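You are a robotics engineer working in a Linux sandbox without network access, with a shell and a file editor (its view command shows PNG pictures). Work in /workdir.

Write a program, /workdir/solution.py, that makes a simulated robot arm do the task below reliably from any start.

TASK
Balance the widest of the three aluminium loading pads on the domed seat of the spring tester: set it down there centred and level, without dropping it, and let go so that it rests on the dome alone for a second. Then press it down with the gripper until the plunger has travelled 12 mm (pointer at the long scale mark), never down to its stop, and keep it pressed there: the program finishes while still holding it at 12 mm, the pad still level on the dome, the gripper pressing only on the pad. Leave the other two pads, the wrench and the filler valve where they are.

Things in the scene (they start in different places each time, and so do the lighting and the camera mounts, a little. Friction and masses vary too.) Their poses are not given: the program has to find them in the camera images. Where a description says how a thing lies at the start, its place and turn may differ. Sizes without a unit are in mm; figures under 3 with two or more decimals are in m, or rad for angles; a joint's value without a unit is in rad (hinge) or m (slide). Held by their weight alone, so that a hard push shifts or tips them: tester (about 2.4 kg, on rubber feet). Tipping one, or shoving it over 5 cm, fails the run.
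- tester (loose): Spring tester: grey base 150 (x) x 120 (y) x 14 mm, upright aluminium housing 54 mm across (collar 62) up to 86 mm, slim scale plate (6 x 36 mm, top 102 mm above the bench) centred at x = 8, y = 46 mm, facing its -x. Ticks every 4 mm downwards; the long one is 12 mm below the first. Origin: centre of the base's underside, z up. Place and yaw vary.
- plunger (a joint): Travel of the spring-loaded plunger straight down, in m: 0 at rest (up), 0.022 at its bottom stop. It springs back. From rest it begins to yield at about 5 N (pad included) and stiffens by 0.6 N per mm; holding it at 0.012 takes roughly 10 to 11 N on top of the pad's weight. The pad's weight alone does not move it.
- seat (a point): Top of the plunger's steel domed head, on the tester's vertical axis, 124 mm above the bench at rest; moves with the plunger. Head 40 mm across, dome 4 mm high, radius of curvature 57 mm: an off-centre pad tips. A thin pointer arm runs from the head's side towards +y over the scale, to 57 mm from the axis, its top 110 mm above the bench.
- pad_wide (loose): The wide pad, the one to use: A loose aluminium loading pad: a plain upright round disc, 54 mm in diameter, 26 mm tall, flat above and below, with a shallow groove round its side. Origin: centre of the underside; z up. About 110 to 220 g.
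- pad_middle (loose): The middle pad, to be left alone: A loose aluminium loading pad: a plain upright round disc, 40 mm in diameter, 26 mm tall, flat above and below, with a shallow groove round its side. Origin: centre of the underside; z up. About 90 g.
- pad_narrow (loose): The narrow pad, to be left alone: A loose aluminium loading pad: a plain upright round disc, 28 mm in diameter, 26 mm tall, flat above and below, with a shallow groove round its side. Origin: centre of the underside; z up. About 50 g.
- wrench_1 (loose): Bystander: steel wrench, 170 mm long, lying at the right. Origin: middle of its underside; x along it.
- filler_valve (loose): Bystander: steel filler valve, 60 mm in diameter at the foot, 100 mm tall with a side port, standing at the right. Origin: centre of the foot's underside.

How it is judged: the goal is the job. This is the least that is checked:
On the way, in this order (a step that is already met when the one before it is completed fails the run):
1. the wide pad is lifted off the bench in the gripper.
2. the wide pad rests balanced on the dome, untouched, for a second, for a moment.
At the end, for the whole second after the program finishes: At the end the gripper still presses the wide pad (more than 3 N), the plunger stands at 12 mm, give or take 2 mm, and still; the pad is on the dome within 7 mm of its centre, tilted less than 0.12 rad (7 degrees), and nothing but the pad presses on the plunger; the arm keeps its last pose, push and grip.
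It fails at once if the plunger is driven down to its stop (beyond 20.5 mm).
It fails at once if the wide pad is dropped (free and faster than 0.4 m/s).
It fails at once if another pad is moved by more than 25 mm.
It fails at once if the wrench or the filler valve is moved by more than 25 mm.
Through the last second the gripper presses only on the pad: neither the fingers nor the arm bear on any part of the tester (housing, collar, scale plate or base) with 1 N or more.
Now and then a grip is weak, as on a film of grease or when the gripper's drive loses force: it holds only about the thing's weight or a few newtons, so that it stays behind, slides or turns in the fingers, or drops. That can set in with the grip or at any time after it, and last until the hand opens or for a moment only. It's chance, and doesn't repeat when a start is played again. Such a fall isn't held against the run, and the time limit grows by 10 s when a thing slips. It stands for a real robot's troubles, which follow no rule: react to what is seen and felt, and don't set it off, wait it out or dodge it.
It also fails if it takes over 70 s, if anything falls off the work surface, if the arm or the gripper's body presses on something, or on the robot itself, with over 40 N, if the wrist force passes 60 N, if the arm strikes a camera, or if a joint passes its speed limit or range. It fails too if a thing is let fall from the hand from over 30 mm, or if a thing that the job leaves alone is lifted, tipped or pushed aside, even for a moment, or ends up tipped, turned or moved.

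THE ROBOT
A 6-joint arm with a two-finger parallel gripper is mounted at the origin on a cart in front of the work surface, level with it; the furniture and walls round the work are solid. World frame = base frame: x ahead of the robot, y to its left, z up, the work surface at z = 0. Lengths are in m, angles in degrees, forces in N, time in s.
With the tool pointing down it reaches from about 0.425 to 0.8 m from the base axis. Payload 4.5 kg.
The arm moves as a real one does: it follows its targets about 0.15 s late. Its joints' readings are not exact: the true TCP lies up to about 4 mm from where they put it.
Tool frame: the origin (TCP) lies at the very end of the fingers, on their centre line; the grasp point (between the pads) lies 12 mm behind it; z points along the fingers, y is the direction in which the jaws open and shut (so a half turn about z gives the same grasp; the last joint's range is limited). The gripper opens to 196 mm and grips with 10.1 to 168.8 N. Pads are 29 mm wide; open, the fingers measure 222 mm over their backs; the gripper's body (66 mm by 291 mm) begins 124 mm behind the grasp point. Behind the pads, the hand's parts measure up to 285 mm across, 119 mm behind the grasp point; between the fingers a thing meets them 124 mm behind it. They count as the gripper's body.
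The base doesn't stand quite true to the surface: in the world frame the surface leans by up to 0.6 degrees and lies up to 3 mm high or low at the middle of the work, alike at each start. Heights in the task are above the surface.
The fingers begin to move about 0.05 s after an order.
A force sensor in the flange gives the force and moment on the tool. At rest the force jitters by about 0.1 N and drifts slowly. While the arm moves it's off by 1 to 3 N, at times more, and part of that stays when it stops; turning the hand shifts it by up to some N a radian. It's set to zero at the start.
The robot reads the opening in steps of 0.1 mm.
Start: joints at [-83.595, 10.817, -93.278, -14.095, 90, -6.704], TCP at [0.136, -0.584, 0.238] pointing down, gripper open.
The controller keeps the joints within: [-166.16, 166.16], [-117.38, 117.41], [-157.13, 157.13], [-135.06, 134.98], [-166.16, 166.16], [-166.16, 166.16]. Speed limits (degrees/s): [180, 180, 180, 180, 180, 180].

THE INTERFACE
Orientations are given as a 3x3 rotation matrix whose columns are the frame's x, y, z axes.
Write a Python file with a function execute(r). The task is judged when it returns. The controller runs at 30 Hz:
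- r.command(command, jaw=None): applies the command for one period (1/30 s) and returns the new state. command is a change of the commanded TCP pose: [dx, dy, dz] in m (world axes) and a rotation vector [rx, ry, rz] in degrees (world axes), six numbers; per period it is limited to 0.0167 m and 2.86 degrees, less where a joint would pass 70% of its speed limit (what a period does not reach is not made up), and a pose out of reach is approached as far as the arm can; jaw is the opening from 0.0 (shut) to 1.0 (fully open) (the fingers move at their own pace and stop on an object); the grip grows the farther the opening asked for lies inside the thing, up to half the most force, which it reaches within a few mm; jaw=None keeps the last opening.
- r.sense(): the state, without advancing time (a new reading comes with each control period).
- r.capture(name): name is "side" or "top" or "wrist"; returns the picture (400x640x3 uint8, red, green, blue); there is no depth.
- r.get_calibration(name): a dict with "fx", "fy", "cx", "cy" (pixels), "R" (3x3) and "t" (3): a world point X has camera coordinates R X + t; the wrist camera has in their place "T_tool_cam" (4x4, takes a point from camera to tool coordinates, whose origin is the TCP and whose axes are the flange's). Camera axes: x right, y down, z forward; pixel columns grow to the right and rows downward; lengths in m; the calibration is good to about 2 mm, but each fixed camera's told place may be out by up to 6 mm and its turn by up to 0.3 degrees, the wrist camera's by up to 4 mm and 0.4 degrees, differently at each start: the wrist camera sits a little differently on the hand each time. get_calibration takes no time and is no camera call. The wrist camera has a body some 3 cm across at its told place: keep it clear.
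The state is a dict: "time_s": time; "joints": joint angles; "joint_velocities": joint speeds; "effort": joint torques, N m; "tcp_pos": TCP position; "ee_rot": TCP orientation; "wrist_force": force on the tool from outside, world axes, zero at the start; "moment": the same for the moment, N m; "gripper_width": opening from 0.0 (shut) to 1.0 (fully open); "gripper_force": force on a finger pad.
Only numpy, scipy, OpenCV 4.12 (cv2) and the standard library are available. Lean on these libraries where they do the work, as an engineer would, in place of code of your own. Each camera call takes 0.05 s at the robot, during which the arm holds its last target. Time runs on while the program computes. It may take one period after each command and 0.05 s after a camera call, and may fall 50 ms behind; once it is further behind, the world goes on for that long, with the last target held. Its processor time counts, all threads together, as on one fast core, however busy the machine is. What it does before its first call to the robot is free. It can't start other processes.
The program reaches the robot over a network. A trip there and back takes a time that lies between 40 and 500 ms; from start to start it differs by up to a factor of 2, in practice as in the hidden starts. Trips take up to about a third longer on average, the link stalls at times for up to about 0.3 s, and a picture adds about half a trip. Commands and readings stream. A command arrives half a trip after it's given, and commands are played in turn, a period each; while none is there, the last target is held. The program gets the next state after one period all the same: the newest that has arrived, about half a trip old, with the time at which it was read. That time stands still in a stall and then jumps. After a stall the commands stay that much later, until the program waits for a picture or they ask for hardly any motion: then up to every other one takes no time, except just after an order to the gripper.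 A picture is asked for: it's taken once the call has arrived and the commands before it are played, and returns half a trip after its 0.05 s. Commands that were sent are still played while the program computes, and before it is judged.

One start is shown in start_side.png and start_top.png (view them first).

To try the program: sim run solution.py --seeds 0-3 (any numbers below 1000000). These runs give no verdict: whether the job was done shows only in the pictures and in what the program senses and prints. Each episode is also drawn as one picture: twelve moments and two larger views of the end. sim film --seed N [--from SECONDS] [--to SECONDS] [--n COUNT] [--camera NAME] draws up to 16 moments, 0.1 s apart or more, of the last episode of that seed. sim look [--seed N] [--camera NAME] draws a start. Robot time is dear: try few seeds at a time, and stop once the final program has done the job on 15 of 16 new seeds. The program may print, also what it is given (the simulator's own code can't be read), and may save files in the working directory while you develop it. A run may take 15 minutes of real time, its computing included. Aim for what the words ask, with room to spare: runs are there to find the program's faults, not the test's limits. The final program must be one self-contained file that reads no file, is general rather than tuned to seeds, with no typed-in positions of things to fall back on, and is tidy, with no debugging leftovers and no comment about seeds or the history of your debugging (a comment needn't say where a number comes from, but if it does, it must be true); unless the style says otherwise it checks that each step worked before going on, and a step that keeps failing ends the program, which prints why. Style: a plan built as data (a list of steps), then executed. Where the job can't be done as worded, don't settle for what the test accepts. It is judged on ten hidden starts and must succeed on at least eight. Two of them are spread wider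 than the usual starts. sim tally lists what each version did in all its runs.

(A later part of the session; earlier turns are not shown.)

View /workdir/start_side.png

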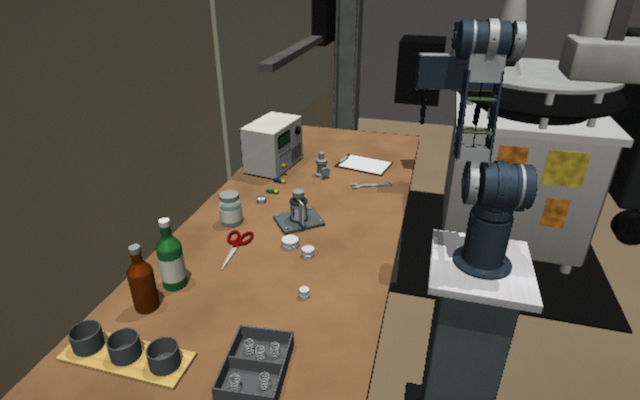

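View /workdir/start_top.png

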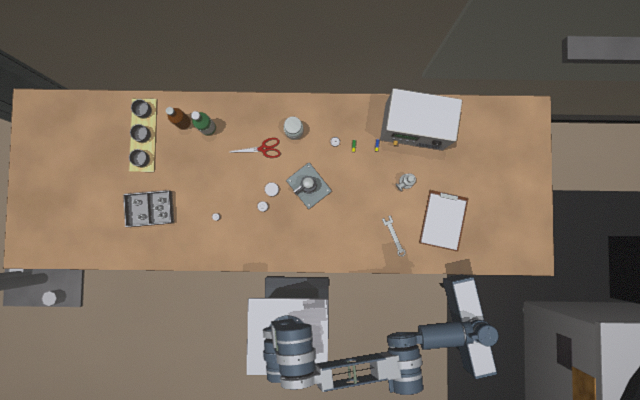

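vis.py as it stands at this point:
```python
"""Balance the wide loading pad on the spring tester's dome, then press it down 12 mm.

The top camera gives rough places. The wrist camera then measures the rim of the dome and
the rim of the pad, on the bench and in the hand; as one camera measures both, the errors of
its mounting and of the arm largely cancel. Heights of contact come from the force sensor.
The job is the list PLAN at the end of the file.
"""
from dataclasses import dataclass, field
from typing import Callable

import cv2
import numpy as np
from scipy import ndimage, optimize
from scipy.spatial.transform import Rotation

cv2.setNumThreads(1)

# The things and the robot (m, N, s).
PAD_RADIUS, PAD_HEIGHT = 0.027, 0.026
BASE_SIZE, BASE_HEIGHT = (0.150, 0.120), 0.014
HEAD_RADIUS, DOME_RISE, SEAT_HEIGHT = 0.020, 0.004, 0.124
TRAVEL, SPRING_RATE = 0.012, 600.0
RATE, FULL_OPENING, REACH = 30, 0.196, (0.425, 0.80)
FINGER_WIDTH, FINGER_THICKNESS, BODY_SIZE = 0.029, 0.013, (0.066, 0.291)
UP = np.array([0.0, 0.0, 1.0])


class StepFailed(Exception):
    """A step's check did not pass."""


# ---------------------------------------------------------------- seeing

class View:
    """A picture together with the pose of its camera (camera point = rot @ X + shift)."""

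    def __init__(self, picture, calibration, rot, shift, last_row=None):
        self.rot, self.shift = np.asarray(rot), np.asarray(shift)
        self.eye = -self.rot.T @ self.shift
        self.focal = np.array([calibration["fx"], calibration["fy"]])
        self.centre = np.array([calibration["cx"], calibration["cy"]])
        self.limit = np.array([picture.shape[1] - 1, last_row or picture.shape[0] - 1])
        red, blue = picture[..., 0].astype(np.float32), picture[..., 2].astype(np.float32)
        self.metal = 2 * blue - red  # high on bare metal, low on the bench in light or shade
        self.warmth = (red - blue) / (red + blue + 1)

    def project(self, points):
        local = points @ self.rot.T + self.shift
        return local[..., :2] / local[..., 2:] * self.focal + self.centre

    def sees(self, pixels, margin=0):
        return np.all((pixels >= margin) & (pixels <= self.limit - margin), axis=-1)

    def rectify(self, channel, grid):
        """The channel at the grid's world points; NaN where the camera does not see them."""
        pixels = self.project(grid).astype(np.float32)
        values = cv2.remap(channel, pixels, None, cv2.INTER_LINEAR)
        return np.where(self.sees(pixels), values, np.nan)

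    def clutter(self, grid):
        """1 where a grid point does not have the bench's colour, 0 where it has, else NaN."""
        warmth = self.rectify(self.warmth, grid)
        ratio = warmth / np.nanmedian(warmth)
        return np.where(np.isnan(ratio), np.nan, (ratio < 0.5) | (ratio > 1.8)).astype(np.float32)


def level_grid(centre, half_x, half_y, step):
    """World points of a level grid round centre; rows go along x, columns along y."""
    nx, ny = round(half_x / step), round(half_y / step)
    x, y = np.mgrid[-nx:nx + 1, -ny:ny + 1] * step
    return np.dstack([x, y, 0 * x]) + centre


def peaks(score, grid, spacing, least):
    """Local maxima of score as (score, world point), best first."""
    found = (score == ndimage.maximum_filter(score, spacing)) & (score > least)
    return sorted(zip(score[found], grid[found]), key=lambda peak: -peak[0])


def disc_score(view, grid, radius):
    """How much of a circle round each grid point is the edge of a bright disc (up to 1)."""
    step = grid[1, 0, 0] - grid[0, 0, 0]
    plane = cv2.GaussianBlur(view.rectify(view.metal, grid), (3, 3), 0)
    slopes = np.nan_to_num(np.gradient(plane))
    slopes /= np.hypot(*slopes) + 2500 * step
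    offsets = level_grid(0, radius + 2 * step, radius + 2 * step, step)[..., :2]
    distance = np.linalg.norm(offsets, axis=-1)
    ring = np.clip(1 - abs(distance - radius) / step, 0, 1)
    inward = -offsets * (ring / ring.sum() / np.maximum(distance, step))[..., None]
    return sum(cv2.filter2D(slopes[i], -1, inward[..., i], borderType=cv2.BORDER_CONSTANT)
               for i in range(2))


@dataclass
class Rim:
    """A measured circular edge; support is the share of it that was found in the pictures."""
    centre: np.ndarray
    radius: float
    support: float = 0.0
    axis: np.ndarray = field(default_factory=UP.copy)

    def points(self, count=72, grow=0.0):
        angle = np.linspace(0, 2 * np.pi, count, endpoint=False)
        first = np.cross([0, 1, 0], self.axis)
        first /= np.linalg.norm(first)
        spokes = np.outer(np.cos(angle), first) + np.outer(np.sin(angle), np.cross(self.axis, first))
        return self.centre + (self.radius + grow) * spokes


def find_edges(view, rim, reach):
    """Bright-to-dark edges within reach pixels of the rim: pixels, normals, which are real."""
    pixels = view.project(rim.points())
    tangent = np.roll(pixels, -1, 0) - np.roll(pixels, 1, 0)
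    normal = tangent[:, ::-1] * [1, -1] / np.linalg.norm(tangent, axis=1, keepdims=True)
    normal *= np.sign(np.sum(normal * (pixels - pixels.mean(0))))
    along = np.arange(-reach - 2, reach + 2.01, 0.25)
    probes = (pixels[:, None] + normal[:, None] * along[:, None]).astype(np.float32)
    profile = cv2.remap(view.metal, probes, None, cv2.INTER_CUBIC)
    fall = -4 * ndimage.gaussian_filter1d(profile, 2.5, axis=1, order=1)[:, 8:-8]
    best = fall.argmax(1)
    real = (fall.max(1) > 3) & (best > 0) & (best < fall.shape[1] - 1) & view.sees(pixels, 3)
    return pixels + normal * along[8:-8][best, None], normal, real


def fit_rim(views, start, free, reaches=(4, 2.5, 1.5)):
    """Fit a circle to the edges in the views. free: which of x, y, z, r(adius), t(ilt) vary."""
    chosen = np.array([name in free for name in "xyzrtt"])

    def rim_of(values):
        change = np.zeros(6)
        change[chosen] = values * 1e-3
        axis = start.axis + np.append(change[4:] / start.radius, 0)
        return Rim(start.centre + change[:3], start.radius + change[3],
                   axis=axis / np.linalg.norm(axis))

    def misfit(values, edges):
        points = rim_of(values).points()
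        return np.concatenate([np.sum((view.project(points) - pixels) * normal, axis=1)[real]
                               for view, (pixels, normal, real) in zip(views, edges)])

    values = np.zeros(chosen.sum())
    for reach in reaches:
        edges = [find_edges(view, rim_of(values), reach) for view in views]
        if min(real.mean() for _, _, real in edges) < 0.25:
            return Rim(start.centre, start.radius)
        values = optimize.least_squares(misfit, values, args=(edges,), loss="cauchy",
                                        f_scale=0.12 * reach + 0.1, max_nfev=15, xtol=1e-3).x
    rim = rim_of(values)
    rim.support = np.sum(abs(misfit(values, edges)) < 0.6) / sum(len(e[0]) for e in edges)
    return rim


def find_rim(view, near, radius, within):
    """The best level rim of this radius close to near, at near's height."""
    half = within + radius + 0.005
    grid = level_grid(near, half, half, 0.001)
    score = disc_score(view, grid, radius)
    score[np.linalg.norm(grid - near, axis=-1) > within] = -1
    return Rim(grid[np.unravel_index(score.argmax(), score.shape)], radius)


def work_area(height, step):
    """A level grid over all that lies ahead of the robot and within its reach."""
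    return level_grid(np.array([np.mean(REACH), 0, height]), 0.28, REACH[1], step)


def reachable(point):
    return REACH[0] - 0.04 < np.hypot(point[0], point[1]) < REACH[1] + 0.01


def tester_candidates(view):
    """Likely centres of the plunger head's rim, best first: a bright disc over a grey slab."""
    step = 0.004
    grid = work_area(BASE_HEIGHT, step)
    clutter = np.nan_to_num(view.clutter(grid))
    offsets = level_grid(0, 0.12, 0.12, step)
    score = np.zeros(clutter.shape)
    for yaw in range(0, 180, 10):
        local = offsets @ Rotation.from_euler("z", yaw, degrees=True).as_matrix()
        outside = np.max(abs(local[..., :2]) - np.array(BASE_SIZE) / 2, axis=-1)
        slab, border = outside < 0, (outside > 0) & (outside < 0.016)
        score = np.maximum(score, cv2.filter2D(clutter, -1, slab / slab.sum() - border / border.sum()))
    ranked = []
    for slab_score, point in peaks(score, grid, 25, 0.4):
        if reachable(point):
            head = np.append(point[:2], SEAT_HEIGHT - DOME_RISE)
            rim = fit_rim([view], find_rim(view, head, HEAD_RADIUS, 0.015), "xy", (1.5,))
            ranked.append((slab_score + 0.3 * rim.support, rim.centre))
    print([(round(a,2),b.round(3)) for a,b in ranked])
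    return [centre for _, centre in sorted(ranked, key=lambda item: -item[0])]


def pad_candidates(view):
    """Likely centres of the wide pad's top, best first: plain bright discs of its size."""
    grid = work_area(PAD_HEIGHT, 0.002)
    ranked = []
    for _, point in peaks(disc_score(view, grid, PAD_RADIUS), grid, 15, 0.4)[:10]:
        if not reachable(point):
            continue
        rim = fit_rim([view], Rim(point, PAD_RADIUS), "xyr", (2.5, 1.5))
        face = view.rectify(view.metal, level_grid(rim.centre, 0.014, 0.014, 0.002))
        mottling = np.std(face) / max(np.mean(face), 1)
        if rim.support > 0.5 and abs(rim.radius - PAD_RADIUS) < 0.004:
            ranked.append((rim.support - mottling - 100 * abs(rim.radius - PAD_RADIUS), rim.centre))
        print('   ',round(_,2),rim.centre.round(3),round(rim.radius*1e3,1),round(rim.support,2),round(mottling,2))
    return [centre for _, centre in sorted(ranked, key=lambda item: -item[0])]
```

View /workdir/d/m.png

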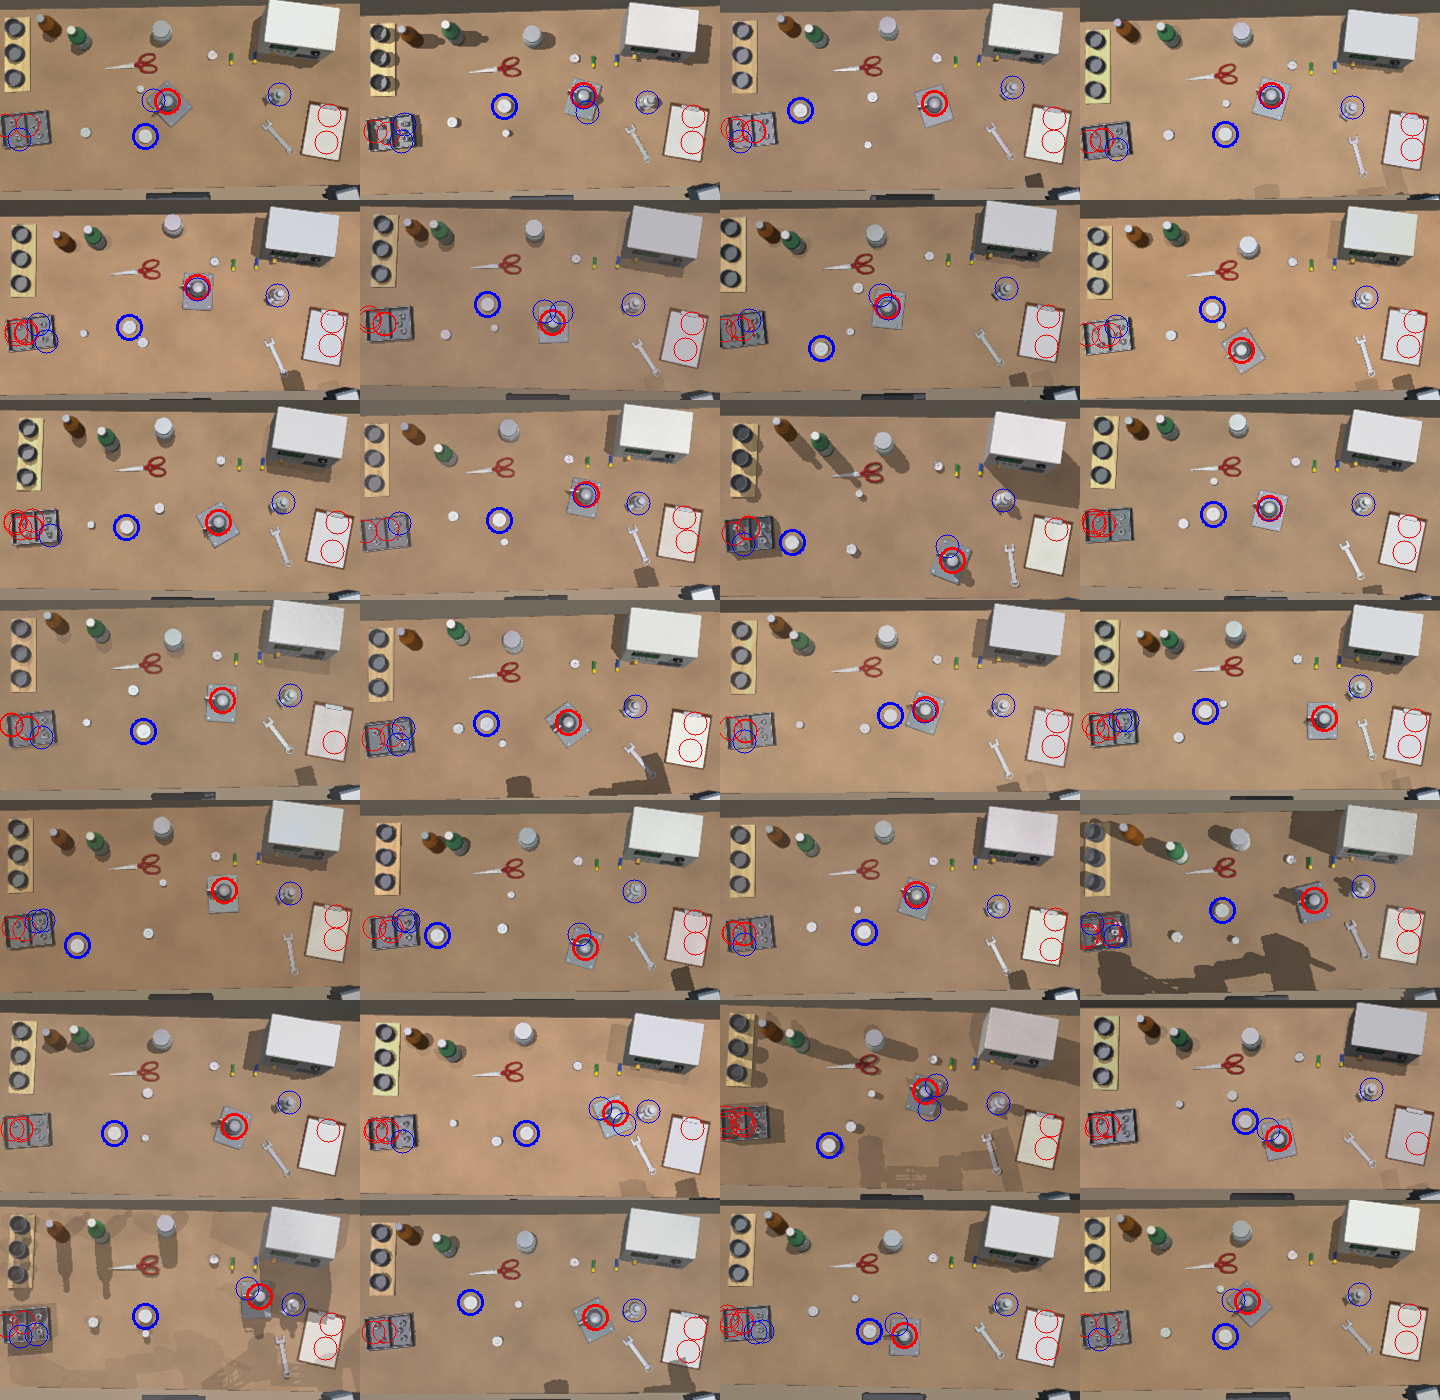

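```bash
cd /workdir; python3 - <<'E'
s=open('vis.py').read()
s=s[:s.index('def tester_candidates')]
s+='''def tester_candidates(view):
    """Likely centres of the plunger head's rim, best first: a bright disc over a grey slab."""
    grid = work_area(BASE_HEIGHT, 0.004)
    clutter = np.nan_to_num(view.clutter(grid))
    offsets = level_grid(0, 0.12, 0.12, 0.004)
    score = np.zeros(clutter.shape)
    for yaw in range(0, 180, 10):
        local = offsets @ Rotation.from_euler("z", yaw, degrees=True).as_matrix()
        outside = np.max(abs(local[..., :2]) - np.array(BASE_SIZE) / 2, axis=-1)
        slab, border = outside < 0, (outside > 0) & (outside < 0.016)
        template = slab / slab.sum() - border / border.sum()
        score = np.maximum(score, cv2.filter2D(clutter, -1, template))
    ranked = []
    for slab_score, point in peaks(score, grid, 0.08, 0.4)[:4]:
        head = np.append(point[:2], SEAT_HEIGHT - DOME_RISE)
        rim = fit_rim([view], find_rim(view, head, HEAD_RADIUS, 0.015), "xy", (1.5,))
        ranked.append((slab_score + 0.3 * rim.support, rim.centre))
    return [centre for _, centre in sorted(ranked, key=lambda item: -item[0])]


def pad_candidates(view, height):
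    """Likely centres of the wide pad's top, best first: plain bright discs of its size."""
    grid = work_area(height, 0.002)
    ranked = []
    for _, point in peaks(disc_score(view, grid, PAD_RADIUS), grid, 0.02, 0.4)[:4]:
        rim = fit_rim([view], Rim(point, PAD_RADIUS), "xyr", (2.5, 1.5))
        face = view.rectify(view.metal, level_grid(rim.centre, 0.014, 0.014, 0.002))
        mottling = np.std(face) / max(np.mean(face), 1)
        size_error = abs(rim.radius - PAD_RADIUS)
        if rim.support > 0.6 and size_error < 0.003:
            ranked.append((rim.support - mottling - 100 * size_error, rim.centre))
    return [centre for _, centre in sorted(ranked, key=lambda item: -item[0])]


def clearest_yaw(views, pad, seat):
    """The turn of the hand that leaves its open fingers most room beside the pad."""
    if pad[2] > seat[2]:
        return 0.0
    step, half = 0.001, 0.09
    grid = level_grid(pad - UP * PAD_HEIGHT / 2, half, half, step)
    blocked = np.linalg.norm((grid - seat)[..., :2], axis=-1) < COLLAR_RADIUS
    if pad[2] - PAD_HEIGHT < seat[2] - SEAT_HEIGHT + 0.7 * BASE_HEIGHT:  # not on the grey base
        clutter = np.fmin.reduce([view.clutter(grid) for view in views]) > 0
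        clutter &= np.linalg.norm((grid - pad)[..., :2], axis=-1) > PAD_RADIUS + 0.004
        blocked |= ndimage.binary_opening(clutter, iterations=2)
    blocked[0, 0] = True
    room = (ndimage.distance_transform_edt(~blocked) - ndimage.distance_transform_edt(blocked)) * step
    middle = np.array([0, (GRASP_OPENING + FINGER_THICKNESS) / 2, 0])
    finger = level_grid(middle, FINGER_WIDTH / 2, FINGER_THICKNESS / 2, 0.002).reshape(-1, 3)
    fingers = np.vstack([finger, -finger])

    def merit(yaw):
        cells = ((fingers @ pointing_down(yaw).T)[:, :2] + half) / step
        clearance = ndimage.map_coordinates(room, cells.T, order=1).min()
        body_end = pointing_down(yaw)[:, 1] * BODY_LENGTH / 2
        outreach = max(np.hypot(*(pad + side * body_end)[:2]) for side in (1, -1))
        return min(clearance, 0.018) - 5e-5 * abs(yaw) - 0.2 * max(outreach - 0.76, 0)

    return max(np.arange(-90.0, 91.0, 5.0), key=merit)


# ---------------------------------------------------------------- moving and feeling

def pointing_down(yaw):
    """The tool's orientation; at yaw 0 the jaws open along y and the camera is on the far side."""
    return Rotation.from_euler("z", yaw, degrees=True).as_matrix() @ np.diag([1.0, -1.0, -1.0])


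def in_reach(point):
    """The point, moved towards or away from the base as far as the arm's reach demands."""
    radius = np.hypot(point[0], point[1])
    return np.append(point[:2] * np.clip(radius, *REACH) / radius, point[2])


class Arm:
    """Smooth moves, pictures at standstill and feeling for contact, over a link with delay."""

    def __init__(self, robot):
        self.robot, self.state = robot, robot.sense()
        self.target, self.target_rot = self.position, self.rotation
        self.lens = robot.get_calibration("wrist")
        self.last_row = None

    @property
    def position(self):
        return np.array(self.state["tcp_pos"])

    @property
    def rotation(self):
        return np.array(self.state["ee_rot"])

    @property
    def opening(self):
        return self.state["gripper_width"] * FULL_OPENING

    def send(self, shift=(0, 0, 0), turn=(0, 0, 0), opening=None):
        jaw = None if opening is None else opening / FULL_OPENING
        self.state = self.robot.command([*shift, *turn], jaw)
        self.target = self.target + shift
        self.target_rot = Rotation.from_rotvec(turn, degrees=True).as_matrix() @ self.target_rot

    def wait(self, seconds):
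        for _ in range(round(seconds * RATE)):
            self.send()

    def move(self, goal, yaw=None, speed=0.35, opening=None):
        """Go to goal, swinging round the base rather than cutting across it."""
        start, end = (np.array([np.hypot(p[0], p[1]), np.arctan2(p[1], p[0]), p[2]])
                      for p in (self.target, goal))
        turn = np.zeros(3)
        if yaw is not None:
            turn = Rotation.from_matrix(pointing_down(yaw) @ self.target_rot.T).as_rotvec(True)
        length = np.linalg.norm((end - start) * [max(start[0], end[0]), 1, 1][::1]
                                if False else (end - start) * [1, max(start[0], end[0]), 1])
        seconds = max(np.pi / 2 * length / speed, np.pi / 2 * np.linalg.norm(turn) / 75,
                      2.2 * np.sqrt(length), 0.2)
        shares = (1 - np.cos(np.linspace(0, np.pi, int(seconds * RATE) + 2))) / 2
        for before, share in zip(shares, shares[1:]):
            radius, angle, height = start + (end - start) * share
            point = np.array([radius * np.cos(angle), radius * np.sin(angle), height])
            self.send(point - self.target, turn * (share - before), opening)

    def move_to_height(self, height, **how):
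        self.move(np.append(self.target[:2], height), **how)

    def set_jaws(self, start, end, seconds):
        for opening in np.linspace(start, end, round(seconds * RATE)):
            self.send(opening=opening)

    def look(self):
        """Come to a standstill and take a wrist picture; all earlier commands are then played."""
        for pause in (0.45, 0.2, 0.3, 0.4):
            self.wait(pause)
            picture = self.robot.capture("wrist")
            self.state = self.robot.sense()
            if np.abs(self.state["joint_velocities"]).max() < 0.5:
                break
        if self.last_row is None:  # the hand's body hides the rows below its straight edge
            first = picture.shape[0] * 6 // 10
            band = picture[first:, picture.shape[1] // 3:-picture.shape[1] // 3, 0].astype(float)
            self.last_row = first + np.median(abs(band[2:] - band[:-2]), axis=1).argmax() - 1
        mount = np.asarray(self.lens["T_tool_cam"])
        rot = (self.rotation @ mount[:3, :3]).T
        eye = self.position + self.rotation @ mount[:3, 3]
        return View(picture, self.lens, rot, -rot @ eye, self.last_row)

    def look_from_top(self):
        calibration = self.robot.get_calibration("top")
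        return View(self.robot.capture("top"), calibration, calibration["R"], calibration["t"])

    def shift_to(self, goal, **how):
        """From standstill, move so that the read position, not the commanded one, becomes goal."""
        self.move(self.target + goal - self.position, **how)

    def upward_force(self, seconds=0.3):
        readings = []
        for _ in range(round(seconds * RATE)):
            self.send()
            readings.append(self.state["wrist_force"][2])
        return np.mean(readings)

    def feel_down(self, depth, zero):
        """Creep down by at most depth; the height at which contact began, or None."""
        heights, forces = [], []
        floor = self.target[2] - depth
        late = round(LONGEST_DELAY * RATE)
        while late:
            creeping = self.target[2] > floor
            self.send(-UP * CREEP_SPEED / RATE * creeping)
            late -= not creeping
            heights.append(self.position[2])
            forces.append(self.state["wrist_force"][2] - zero)
            if len(forces) >= 4 and min(forces[-4:]) > CONTACT_FORCE:
                free = np.flatnonzero(np.array(forces) < CONTACT_FORCE / 2)
                return heights[min(free[-1] + 1, len(heights) - 1) if len(free) else 0]
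        return None


# ---------------------------------------------------------------- the steps

@dataclass
class Job:
    """What the steps have found out so far, in the world frame as the arm reads it."""
    arm: Arm
    tester_places: list = None
    pad_places: list = None
    seat: np.ndarray = None         # top of the dome at rest
    pad: Rim = None                 # the pad's top face, where it last rested
    grasp_yaw: float = 0.0
    pick_point: np.ndarray = None   # the TCP when it gripped the pad
    in_hand: np.ndarray = None      # centre of the pad's top face in the tool frame
    contact: float = None           # the TCP's height as the fingertips met the pad
    force_zero: float = None


def require(condition, complaint):
    if not condition:
        raise StepFailed(complaint)


def measure_rim(arm, near, radius, height, within=0.03):
    """Triangulate a rim of known radius from its left and right; (None, views) if there is none."""
    views = []
    camera_offset = (pointing_down(0) @ np.asarray(arm.lens["T_tool_cam"])[:3, 3])[1]
    first_side = 1 if arm.target[1] + camera_offset > near[1] else -1
    for side in (first_side, -first_side):
        place = np.append(near[:2] + [-0.035, side * 0.045 - camera_offset], height)
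        arm.move(in_reach(place), yaw=0, opening=FULL_OPENING)
        views.append(arm.look())
    found = [fit_rim([view], find_rim(view, near, radius, within), "xyr") for view in views]
    if min(rim.support for rim in found) < 0.4:
        return None, views
    rays = np.column_stack([rim.centre - view.eye for rim, view in zip(found, views)])
    lengths = np.linalg.lstsq(rays * [1, -1], views[1].eye - views[0].eye, rcond=None)[0]
    rim = fit_rim(views, Rim(views[0].eye + rays[:, 0] * lengths[0], radius), "xyzr", (2.5, 1.5))
    print(f"  rim at {np.round(rim.centre * 1e3, 1)} mm, radius {rim.radius * 1e3:.2f} mm, "
          f"{rim.support:.0%} seen")
    return (rim if rim.support > 0.55 and abs(rim.radius - radius) < 0.0015 else None), views


def is_holding(arm):
    return abs(arm.opening - 2 * PAD_RADIUS) < 0.004


def see_held_pad(job, view):
    """The top face of the pad in the hand, wherever it may have slid to between the fingers."""
    arm = job.arm
    require(is_holding(arm), "the pad is not between the fingers")
    expected = arm.position + arm.rotation @ job.in_hand
    fits = []
    for slide in (0, -0.007, -0.014, 0.007):
        rim = fit_rim([view], find_rim(view, expected + UP * slide, PAD_RADIUS, 0.010), "xyz")
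        fits.append(rim)
        if rim.support > 0.75:
            break
    rim = max(fits, key=lambda fit: fit.support)
    if rim.support <= 0.75:
        rim = max(rim, fit_rim([view], rim, "xyzt", (6, 4, 2.5, 1.5)), key=lambda fit: fit.support)
    print(f"  pad {np.round((rim.centre - expected) * 1e3, 1)} mm from where expected, "
          f"{rim.support:.0%} seen, grip {arm.state['gripper_force']:.0f} N")
    require(rim.support > 0.5, "the pad cannot be made out in the hand")
    return rim, rim.centre - expected


def off_axis(job, point):
    return np.linalg.norm((point - job.seat)[:2])


def survey(job):
    view = job.arm.look_from_top()
    job.tester_places = tester_candidates(view)
    job.pad_places = pad_candidates(view, PAD_HEIGHT)
    require(job.tester_places, "the top camera shows no tester")


def measure_dome(job):
    place = job.tester_places[0]
    rim, _ = measure_rim(job.arm, place, HEAD_RADIUS, VIEW_HEIGHT)
    if rim is None or abs(rim.centre[2] - place[2]) > 0.02:
        job.tester_places.append(job.tester_places.pop(0))
        raise StepFailed("there is no dome where the top camera suggested one")
    job.seat = rim.centre + UP * DOME_RISE


def measure_pad(job):
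    arm = job.arm
    for place in job.pad_places[:2]:
        height = max(job.seat[2], place[2]) + VIEW_CLEARANCE
        rim, views = measure_rim(arm, place, PAD_RADIUS, height)
        if rim is not None:
            job.pad, job.grasp_yaw = rim, clearest_yaw(views, rim.centre, job.seat)
            return
    raise StepFailed("the wide pad is not to be seen lying flat")


def grip_pad(job):
    arm, top = job.arm, job.pad.centre
    arm.move(np.append(top[:2], arm.target[2]), yaw=job.grasp_yaw, opening=GRASP_OPENING)
    arm.move(top + UP * 0.015)
    rim = fit_rim([view := arm.look()], find_rim(view, top, PAD_RADIUS, 0.010), "xy")
    require(rim.support > 0.5, "the pad is not below the open fingers")
    arm.shift_to(rim.centre - UP * GRASP_DEPTH, speed=0.08)
    arm.wait(0.2)
    arm.set_jaws(GRASP_OPENING, GRIP_OPENING, 0.6)
    view = arm.look()
    job.pick_point = arm.target
    job.in_hand = arm.rotation.T @ (rim.centre - arm.position)
    rim, _ = see_held_pad(job, view)
    job.in_hand = arm.rotation.T @ (rim.centre - arm.position)
    require(arm.state["gripper_force"] > 20, "the grip is weak")


def lift_pad(job):
    arm = job.arm
    arm.move(job.pick_point + UP * 0.025, speed=0.1)
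    _, slid = see_held_pad(job, arm.look())
    require(np.linalg.norm(slid) < 0.003, "the pad slides in the fingers")


def carry_pad(job):
    arm = job.arm
    hover = job.seat + UP * (CARRY_CLEARANCE + PAD_HEIGHT) - pointing_down(0) @ job.in_hand
    arm.move_to_height(hover[2])
    arm.move(hover, yaw=0)
    rim, _ = see_held_pad(job, arm.look())
    job.in_hand = arm.rotation.T @ (rim.centre - arm.position)
    underside = rim.centre - rim.axis * PAD_HEIGHT
    arm.shift_to(arm.position + job.seat + UP * 0.003 - underside, speed=0.05)


def set_pad_down(job):
    arm = job.arm
    rim, _ = see_held_pad(job, arm.look())
    job.in_hand = arm.rotation.T @ (rim.centre - arm.position)
    miss = job.seat - (rim.centre - rim.axis * PAD_HEIGHT)
    if np.linalg.norm(miss[:2]) > 0.0004 and miss[2] < -0.0015:
        arm.shift_to(arm.position + miss * [1, 1, 0])
        arm.wait(0.3)
    expected = arm.position[2] + miss[2]
    contact = arm.feel_down(max(-miss[2], 0) + 0.004, arm.upward_force())
    if contact is not None:
        print(f"  contact {(contact - expected) * 1e3:+.1f} mm from where expected")
        arm.move_to_height(contact - 0.0003 + arm.sag, speed=0.02)
    rim, _ = see_held_pad(job, arm.look())
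    gap = rim.centre[2] - PAD_HEIGHT - job.seat[2]
    require(contact is not None or gap < 0.002, "the pad does not meet the dome")


def let_go(job):
    arm = job.arm
    arm.set_jaws(2 * PAD_RADIUS - 0.004, 2 * PAD_RADIUS + 0.004, 0.5)
    arm.set_jaws(2 * PAD_RADIUS + 0.004, GRASP_OPENING + 0.01, 0.2)
    arm.wait(0.2)
    arm.move_to_height(job.seat[2] + PAD_HEIGHT + 0.012, speed=0.1)
    job.pad_places = [job.seat + UP * PAD_HEIGHT]


def check_balance(job):
    """The pad must sit centred, which on the dome also means level, and stay so for a second."""
    arm, tops = job.arm, []
    for pause in (0.0, 0.6):
        arm.wait(pause)
        view = arm.look()
        rim = fit_rim([view], find_rim(view, job.seat + UP * PAD_HEIGHT, PAD_RADIUS, 0.015), "xy")
        require(rim.support > 0.5, "the pad is not on the dome")
        tops.append(rim.centre)
    require(not is_holding(arm), "the fingers did not open")
    print(f"  pad's top {np.round((tops[1] - job.seat)[:2] * 1e3, 1)} mm from the axis")
    require(off_axis(job, tops[1]) < 0.004, "the pad sits off centre")
    require(np.linalg.norm(tops[1] - tops[0]) < 0.001, "the pad is still rocking")
    job.pad = rim


def touch_pad(job):
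    arm = job.arm
    top = np.append((job.seat[:2] + job.pad.centre[:2]) / 2, job.seat[2] + PAD_HEIGHT)
    jaw_middle = pointing_down(0) @ (job.in_hand * [0, 1, 0])
    arm.set_jaws(arm.opening, PRESS_OPENING, 0.4)
    arm.shift_to(top - jaw_middle + UP * 0.008)
    arm.look()
    job.force_zero = arm.upward_force()
    job.contact = arm.feel_down(0.016, job.force_zero)
    require(job.contact is not None, "the fingertips do not meet the pad")
    print(f"  contact {(job.contact - top[2]) * 1e3:+.1f} mm from where expected")


def press(job):
    arm = job.arm
    arm.move_to_height(job.contact - TRAVEL + arm.sag, speed=0.012)
    for _ in range(4):
        view = arm.look()
        force = arm.upward_force() - job.force_zero
        travel = job.contact - arm.position[2]
        print(f"  travel {travel * 1e3:.1f} mm, force {force:.1f} N")
        if abs(travel - TRAVEL) < 0.0004:
            break
        arm.move(arm.target + UP * np.clip(travel - TRAVEL, -0.003, 0.003), speed=0.012)
    require(abs(travel - TRAVEL) < 0.001, "the plunger does not settle at its mark")
    require(8 < force < 13, "the force is not that of the spring at its mark")


# ---------------------------------------------------------------- recovering

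def rise(job):
    """Get clear of the pad and the tester."""
    job.arm.move_to_height(max(job.arm.target[2], job.seat[2] + PAD_HEIGHT + 0.015), speed=0.2)


def free_hand(job):
    """Lower a pad still held to where it came from or onto the dome, then open the hand."""
    arm = job.arm
    if is_holding(arm):
        if np.linalg.norm((arm.target - job.pick_point)[:2]) < 0.01:
            arm.move(job.pick_point, speed=0.06)
        elif arm.target[2] > job.seat[2] + PAD_HEIGHT - GRASP_DEPTH:
            arm.move_to_height(job.seat[2] + PAD_HEIGHT - GRASP_DEPTH - 0.002, speed=0.04)
        arm.wait(0.3)
    if arm.opening > PRESS_OPENING + 0.005:
        arm.set_jaws(arm.opening, GRASP_OPENING, 0.4)
        arm.wait(0.2)
    rise(job)


def find_pad_again(job):
    """Free the hand and look for the pad: on the dome, below the hand, then all over the bench."""
    arm = job.arm
    free_hand(job)
    arm.move(in_reach(np.append(arm.target[:2] - [0.035, 0], 0.26)), yaw=0, opening=FULL_OPENING)
    on_dome = job.seat + UP * PAD_HEIGHT
    on_bench = on_dome[2] - SEAT_HEIGHT
    view = arm.look()
    rim = fit_rim([view], find_rim(view, on_dome, PAD_RADIUS, 0.015), "xy")
    job.pad_places = [rim.centre] if rim.support > 0.7 else pad_candidates(view, on_bench)
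    if not job.pad_places:
        arm.move(np.append(job.parked[:2], arm.target[2]), speed=0.45)
        arm.wait(0.3)
        job.pad_places = pad_candidates(arm.look_from_top(), PAD_HEIGHT)


# ---------------------------------------------------------------- the plan

@dataclass(frozen=True)
class Step:
    """An action; when its check fails, recover runs and the plan goes on from resume."""
    action: Callable
    recover: Callable = None
    resume: Callable = None


PLAN = [
    Step(survey),
    Step(measure_dome),
    Step(measure_pad, find_pad_again),
    Step(grip_pad, find_pad_again, measure_pad),
    Step(lift_pad, find_pad_again, measure_pad),
    Step(carry_pad, find_pad_again, measure_pad),
    Step(set_pad_down, find_pad_again, measure_pad),
    Step(let_go),
    Step(check_balance, find_pad_again, measure_pad),
    Step(touch_pad, rise, check_balance),
    Step(press, rise, check_balance),
]
MOST_TRIES = 3


def execute(r):
    job = Job(Arm(r))
    job.parked = job.arm.position
    job.arm.sag = 0
    actions = [step.action for step in PLAN]
    failures = dict.fromkeys(actions, 0)
    index = 0
    while index < len(PLAN):
        step = PLAN[index]
        print(f"{job.arm.state['time_s']:5.1f} s  {step.action.__name__}")
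        try:
            step.action(job)
            index += 1
        except StepFailed as why:
            print(f"  failed: {why}")
            failures[step.action] += 1
            if failures[step.action] == MOST_TRIES:
                print(f"Giving up: {step.action.__name__} failed {MOST_TRIES} times ({why}).")
                return
            if step.recover:
                step.recover(job)
            index = actions.index(step.resume or step.action)
    print("Done: holding the plunger at its mark.")
'''
s=s.replace('''(end - start) * [max(start[0], end[0]), 1, 1][::1]
                                if False else ''','')
s=s.replace('''FINGER_WIDTH, FINGER_THICKNESS, BODY_SIZE = 0.029, 0.013, (0.066, 0.291)
UP = np.array([0.0, 0.0, 1.0])
''','''FINGER_WIDTH, FINGER_THICKNESS, BODY_LENGTH = 0.029, 0.013, 0.291
UP = np.array([0.0, 0.0, 1.0])

# How the job is done.
VIEW_HEIGHT = 0.165       # of the fingertips while the dome is measured
VIEW_CLEARANCE = 0.028    # of the fingertips over the dome or the pad while the pad is measured
CARRY_CLEARANCE = 0.018   # of the carried pad over the dome
GRASP_DEPTH = 0.017       # of the fingertips below the pad's top
GRASP_OPENING, GRIP_OPENING, PRESS_OPENING = 0.074, 0.044, 0.014
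CREEP_SPEED, CONTACT_FORCE = 0.005, 1.8
LONGEST_DELAY = 1.1       # from a command to the reading that shows it
''')
s=s.replace("TRAVEL, SPRING_RATE = 0.012, 600.0","COLLAR_RADIUS, TRAVEL = 0.031, 0.012")
s=s.replace('''    """Local maxima of score as (score, world point), best first."""
    found = (score == ndimage.maximum_filter(score, spacing)) & (score > least)
    return sorted(zip(score[found], grid[found]), key=lambda peak: -peak[0])
''','''    """The reachable maxima of score, spacing apart, as (score, world point), best first."""
    distance = np.hypot(grid[..., 0], grid[..., 1])
    score = np.where((distance > REACH[0] - 0.05) & (distance < REACH[1] + 0.01), score, 0)
    found = []
    while score.max() > least and len(found) < 4:
        point = grid[np.unravel_index(score.argmax(), score.shape)]
        found.append((score.max(), point))
        score[np.hypot(grid[..., 0] - point[0], grid[..., 1] - point[1]) < spacing] = 0
    return found
''').replace("0.4)[:4]:","0.4):")
a=s.index("def reachable");b=s.index("def tester_candidates");s=s[:a]+s[b:]
open('solution.py','w').write(s)
E
cat > rec.py <<'E'

# ---- development recorder
_exec=execute
def execute(r):
    import pickle,os,time
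    class W:
        log=[];pics=[]
        def command(s,c,jaw=None):
            st=r.command(c,jaw);s.log.append((np.array(c),jaw,st));return st
        def sense(s): return r.sense()
        def get_calibration(s,n): return r.get_calibration(n)
        def capture(s,n):
            p=r.capture(n);s.pics.append((n,p,r.sense()));return p
    w=W()
    try: _exec(w)
    finally:
        for i in range(30): w.command([0]*6)
        w.capture('wrist');w.capture('side')
        cal={n:r.get_calibration(n) for n in('top','side','wrist')}
        name='d/r%d.pkl'%int(abs(cal['top']['t'][0])*1e6);print(name)
        pickle.dump((cal,w.log,w.pics),open(name,'wb'))
E
cat solution.py rec.py > dev.py; sim run dev.py --seeds 1
```

```text
seed 1: ran (36.22 s, 0.12 s of it while the program computed)
  peaks (forces smoothed over 0.04 s; joint_speed as a share of its limit): {'wrist_N': 10.52, 'joint_speed': 0.31}
  printed:
      0.0 s  survey
      0.0 s  measure_dome
      rim at [587.8  -1.8 128.2] mm, radius 20.03 mm, 99% seen
      6.0 s  measure_pad
      rim at [460.8  93.6  31.1] mm, radius 26.93 mm, 98% seen
      9.1 s  grip_pad
      pad [-0.2  3.5 -0.9] mm from where expected, 94% seen, grip 84 N
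     13.5 s  lift_pad
      pad [ 0. -0. -0.] mm from where expected, 94% seen, grip 84 N
     14.6 s  carry_pad
      pad [-0.1 -0.1 -0.6] mm from where expected, 97% seen, grip 84 N
     17.7 s  set_pad_down
      pad [0.  0.  0.2] mm from where expected, 97% seen, grip 84 N
      contact -3.7 mm from where expected
      pad [0.  0.  0.2] mm from where expected, 93% seen, grip 84 N
     21.8 s  let_go
     23.1 s  check_balance
      pad's top [2.5 1. ] mm from the axis
     25.4 s  touch_pad
      contact -1.8 mm from where expected
     29.6 s  press
      travel 10.4 mm, force 9.7 N
      travel 11.8 mm, force 10.7 N
    Done: holding the plunger at its mark.
    d/r104341.pkl
seed 1 drawn, picture: /workdir/pics/film_2_1.png
1 run
```

View /workdir/pics/film_2_1.png

```bash
cd /workdir; cat > show.py <<'E'
import pickle,sys,cv2,numpy as np
cal,log,pics=pickle.load(open(f'd/{sys.argv[1]}.pkl','rb'))
I=[]
for n,p,s in pics:
    if n!='wrist':continue
    q=p[40:320,190:510,::-1].copy() if len(sys.argv)<3 else cv2.resize(p[...,::-1],(400,250));cv2.putText(q,'%.1f'%s['time_s'],(3,15),0,.5,(0,0,255),1);I.append(q)
while len(I)%4:I.append(I[0]*0)
cv2.imwrite('d/m.png',np.vstack([np.hstack(I[i:i+4]) for i in range(0,len(I),4)]))
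t=np.array([s['time_s'] for _,_,s in log]);z=np.array([s['tcp_pos'][2] for _,_,s in log]);F=np.array([s['wrist_force'] for _,_,s in log]);zc=z[0]+np.cumsum([c[2] for c,_,_ in log])
try:
    import matplotlib;matplotlib.use('Agg');import matplotlib.pyplot as P
    f,a=P.subplots(3,1,figsize=(14,12));a[0].plot(t,z,t,zc);a[0].set_ylim(.12,.17);a[0].grid();a[1].plot(t,F);a[1].grid();k=t>t[-1]*.45;a[2].plot(z[k],F[k,2],'.-');a[2].grid();P.savefig('d/f.png')
except Exception as e: print(e)
E
python3 show.py r104341
```

View /workdir/d/m.png

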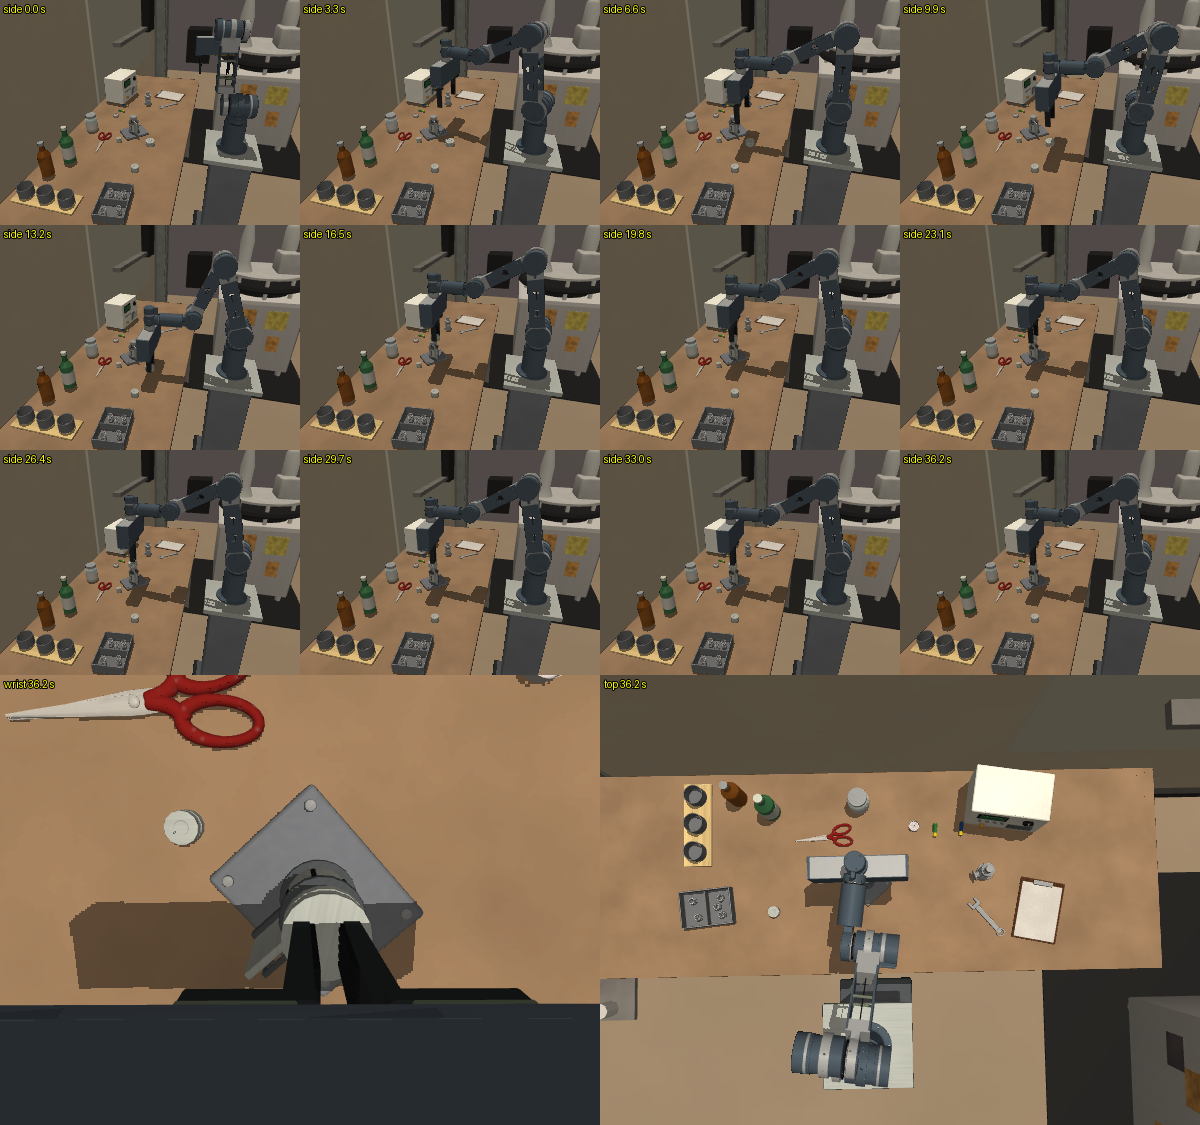

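```text
No module named 'matplotlib'
```

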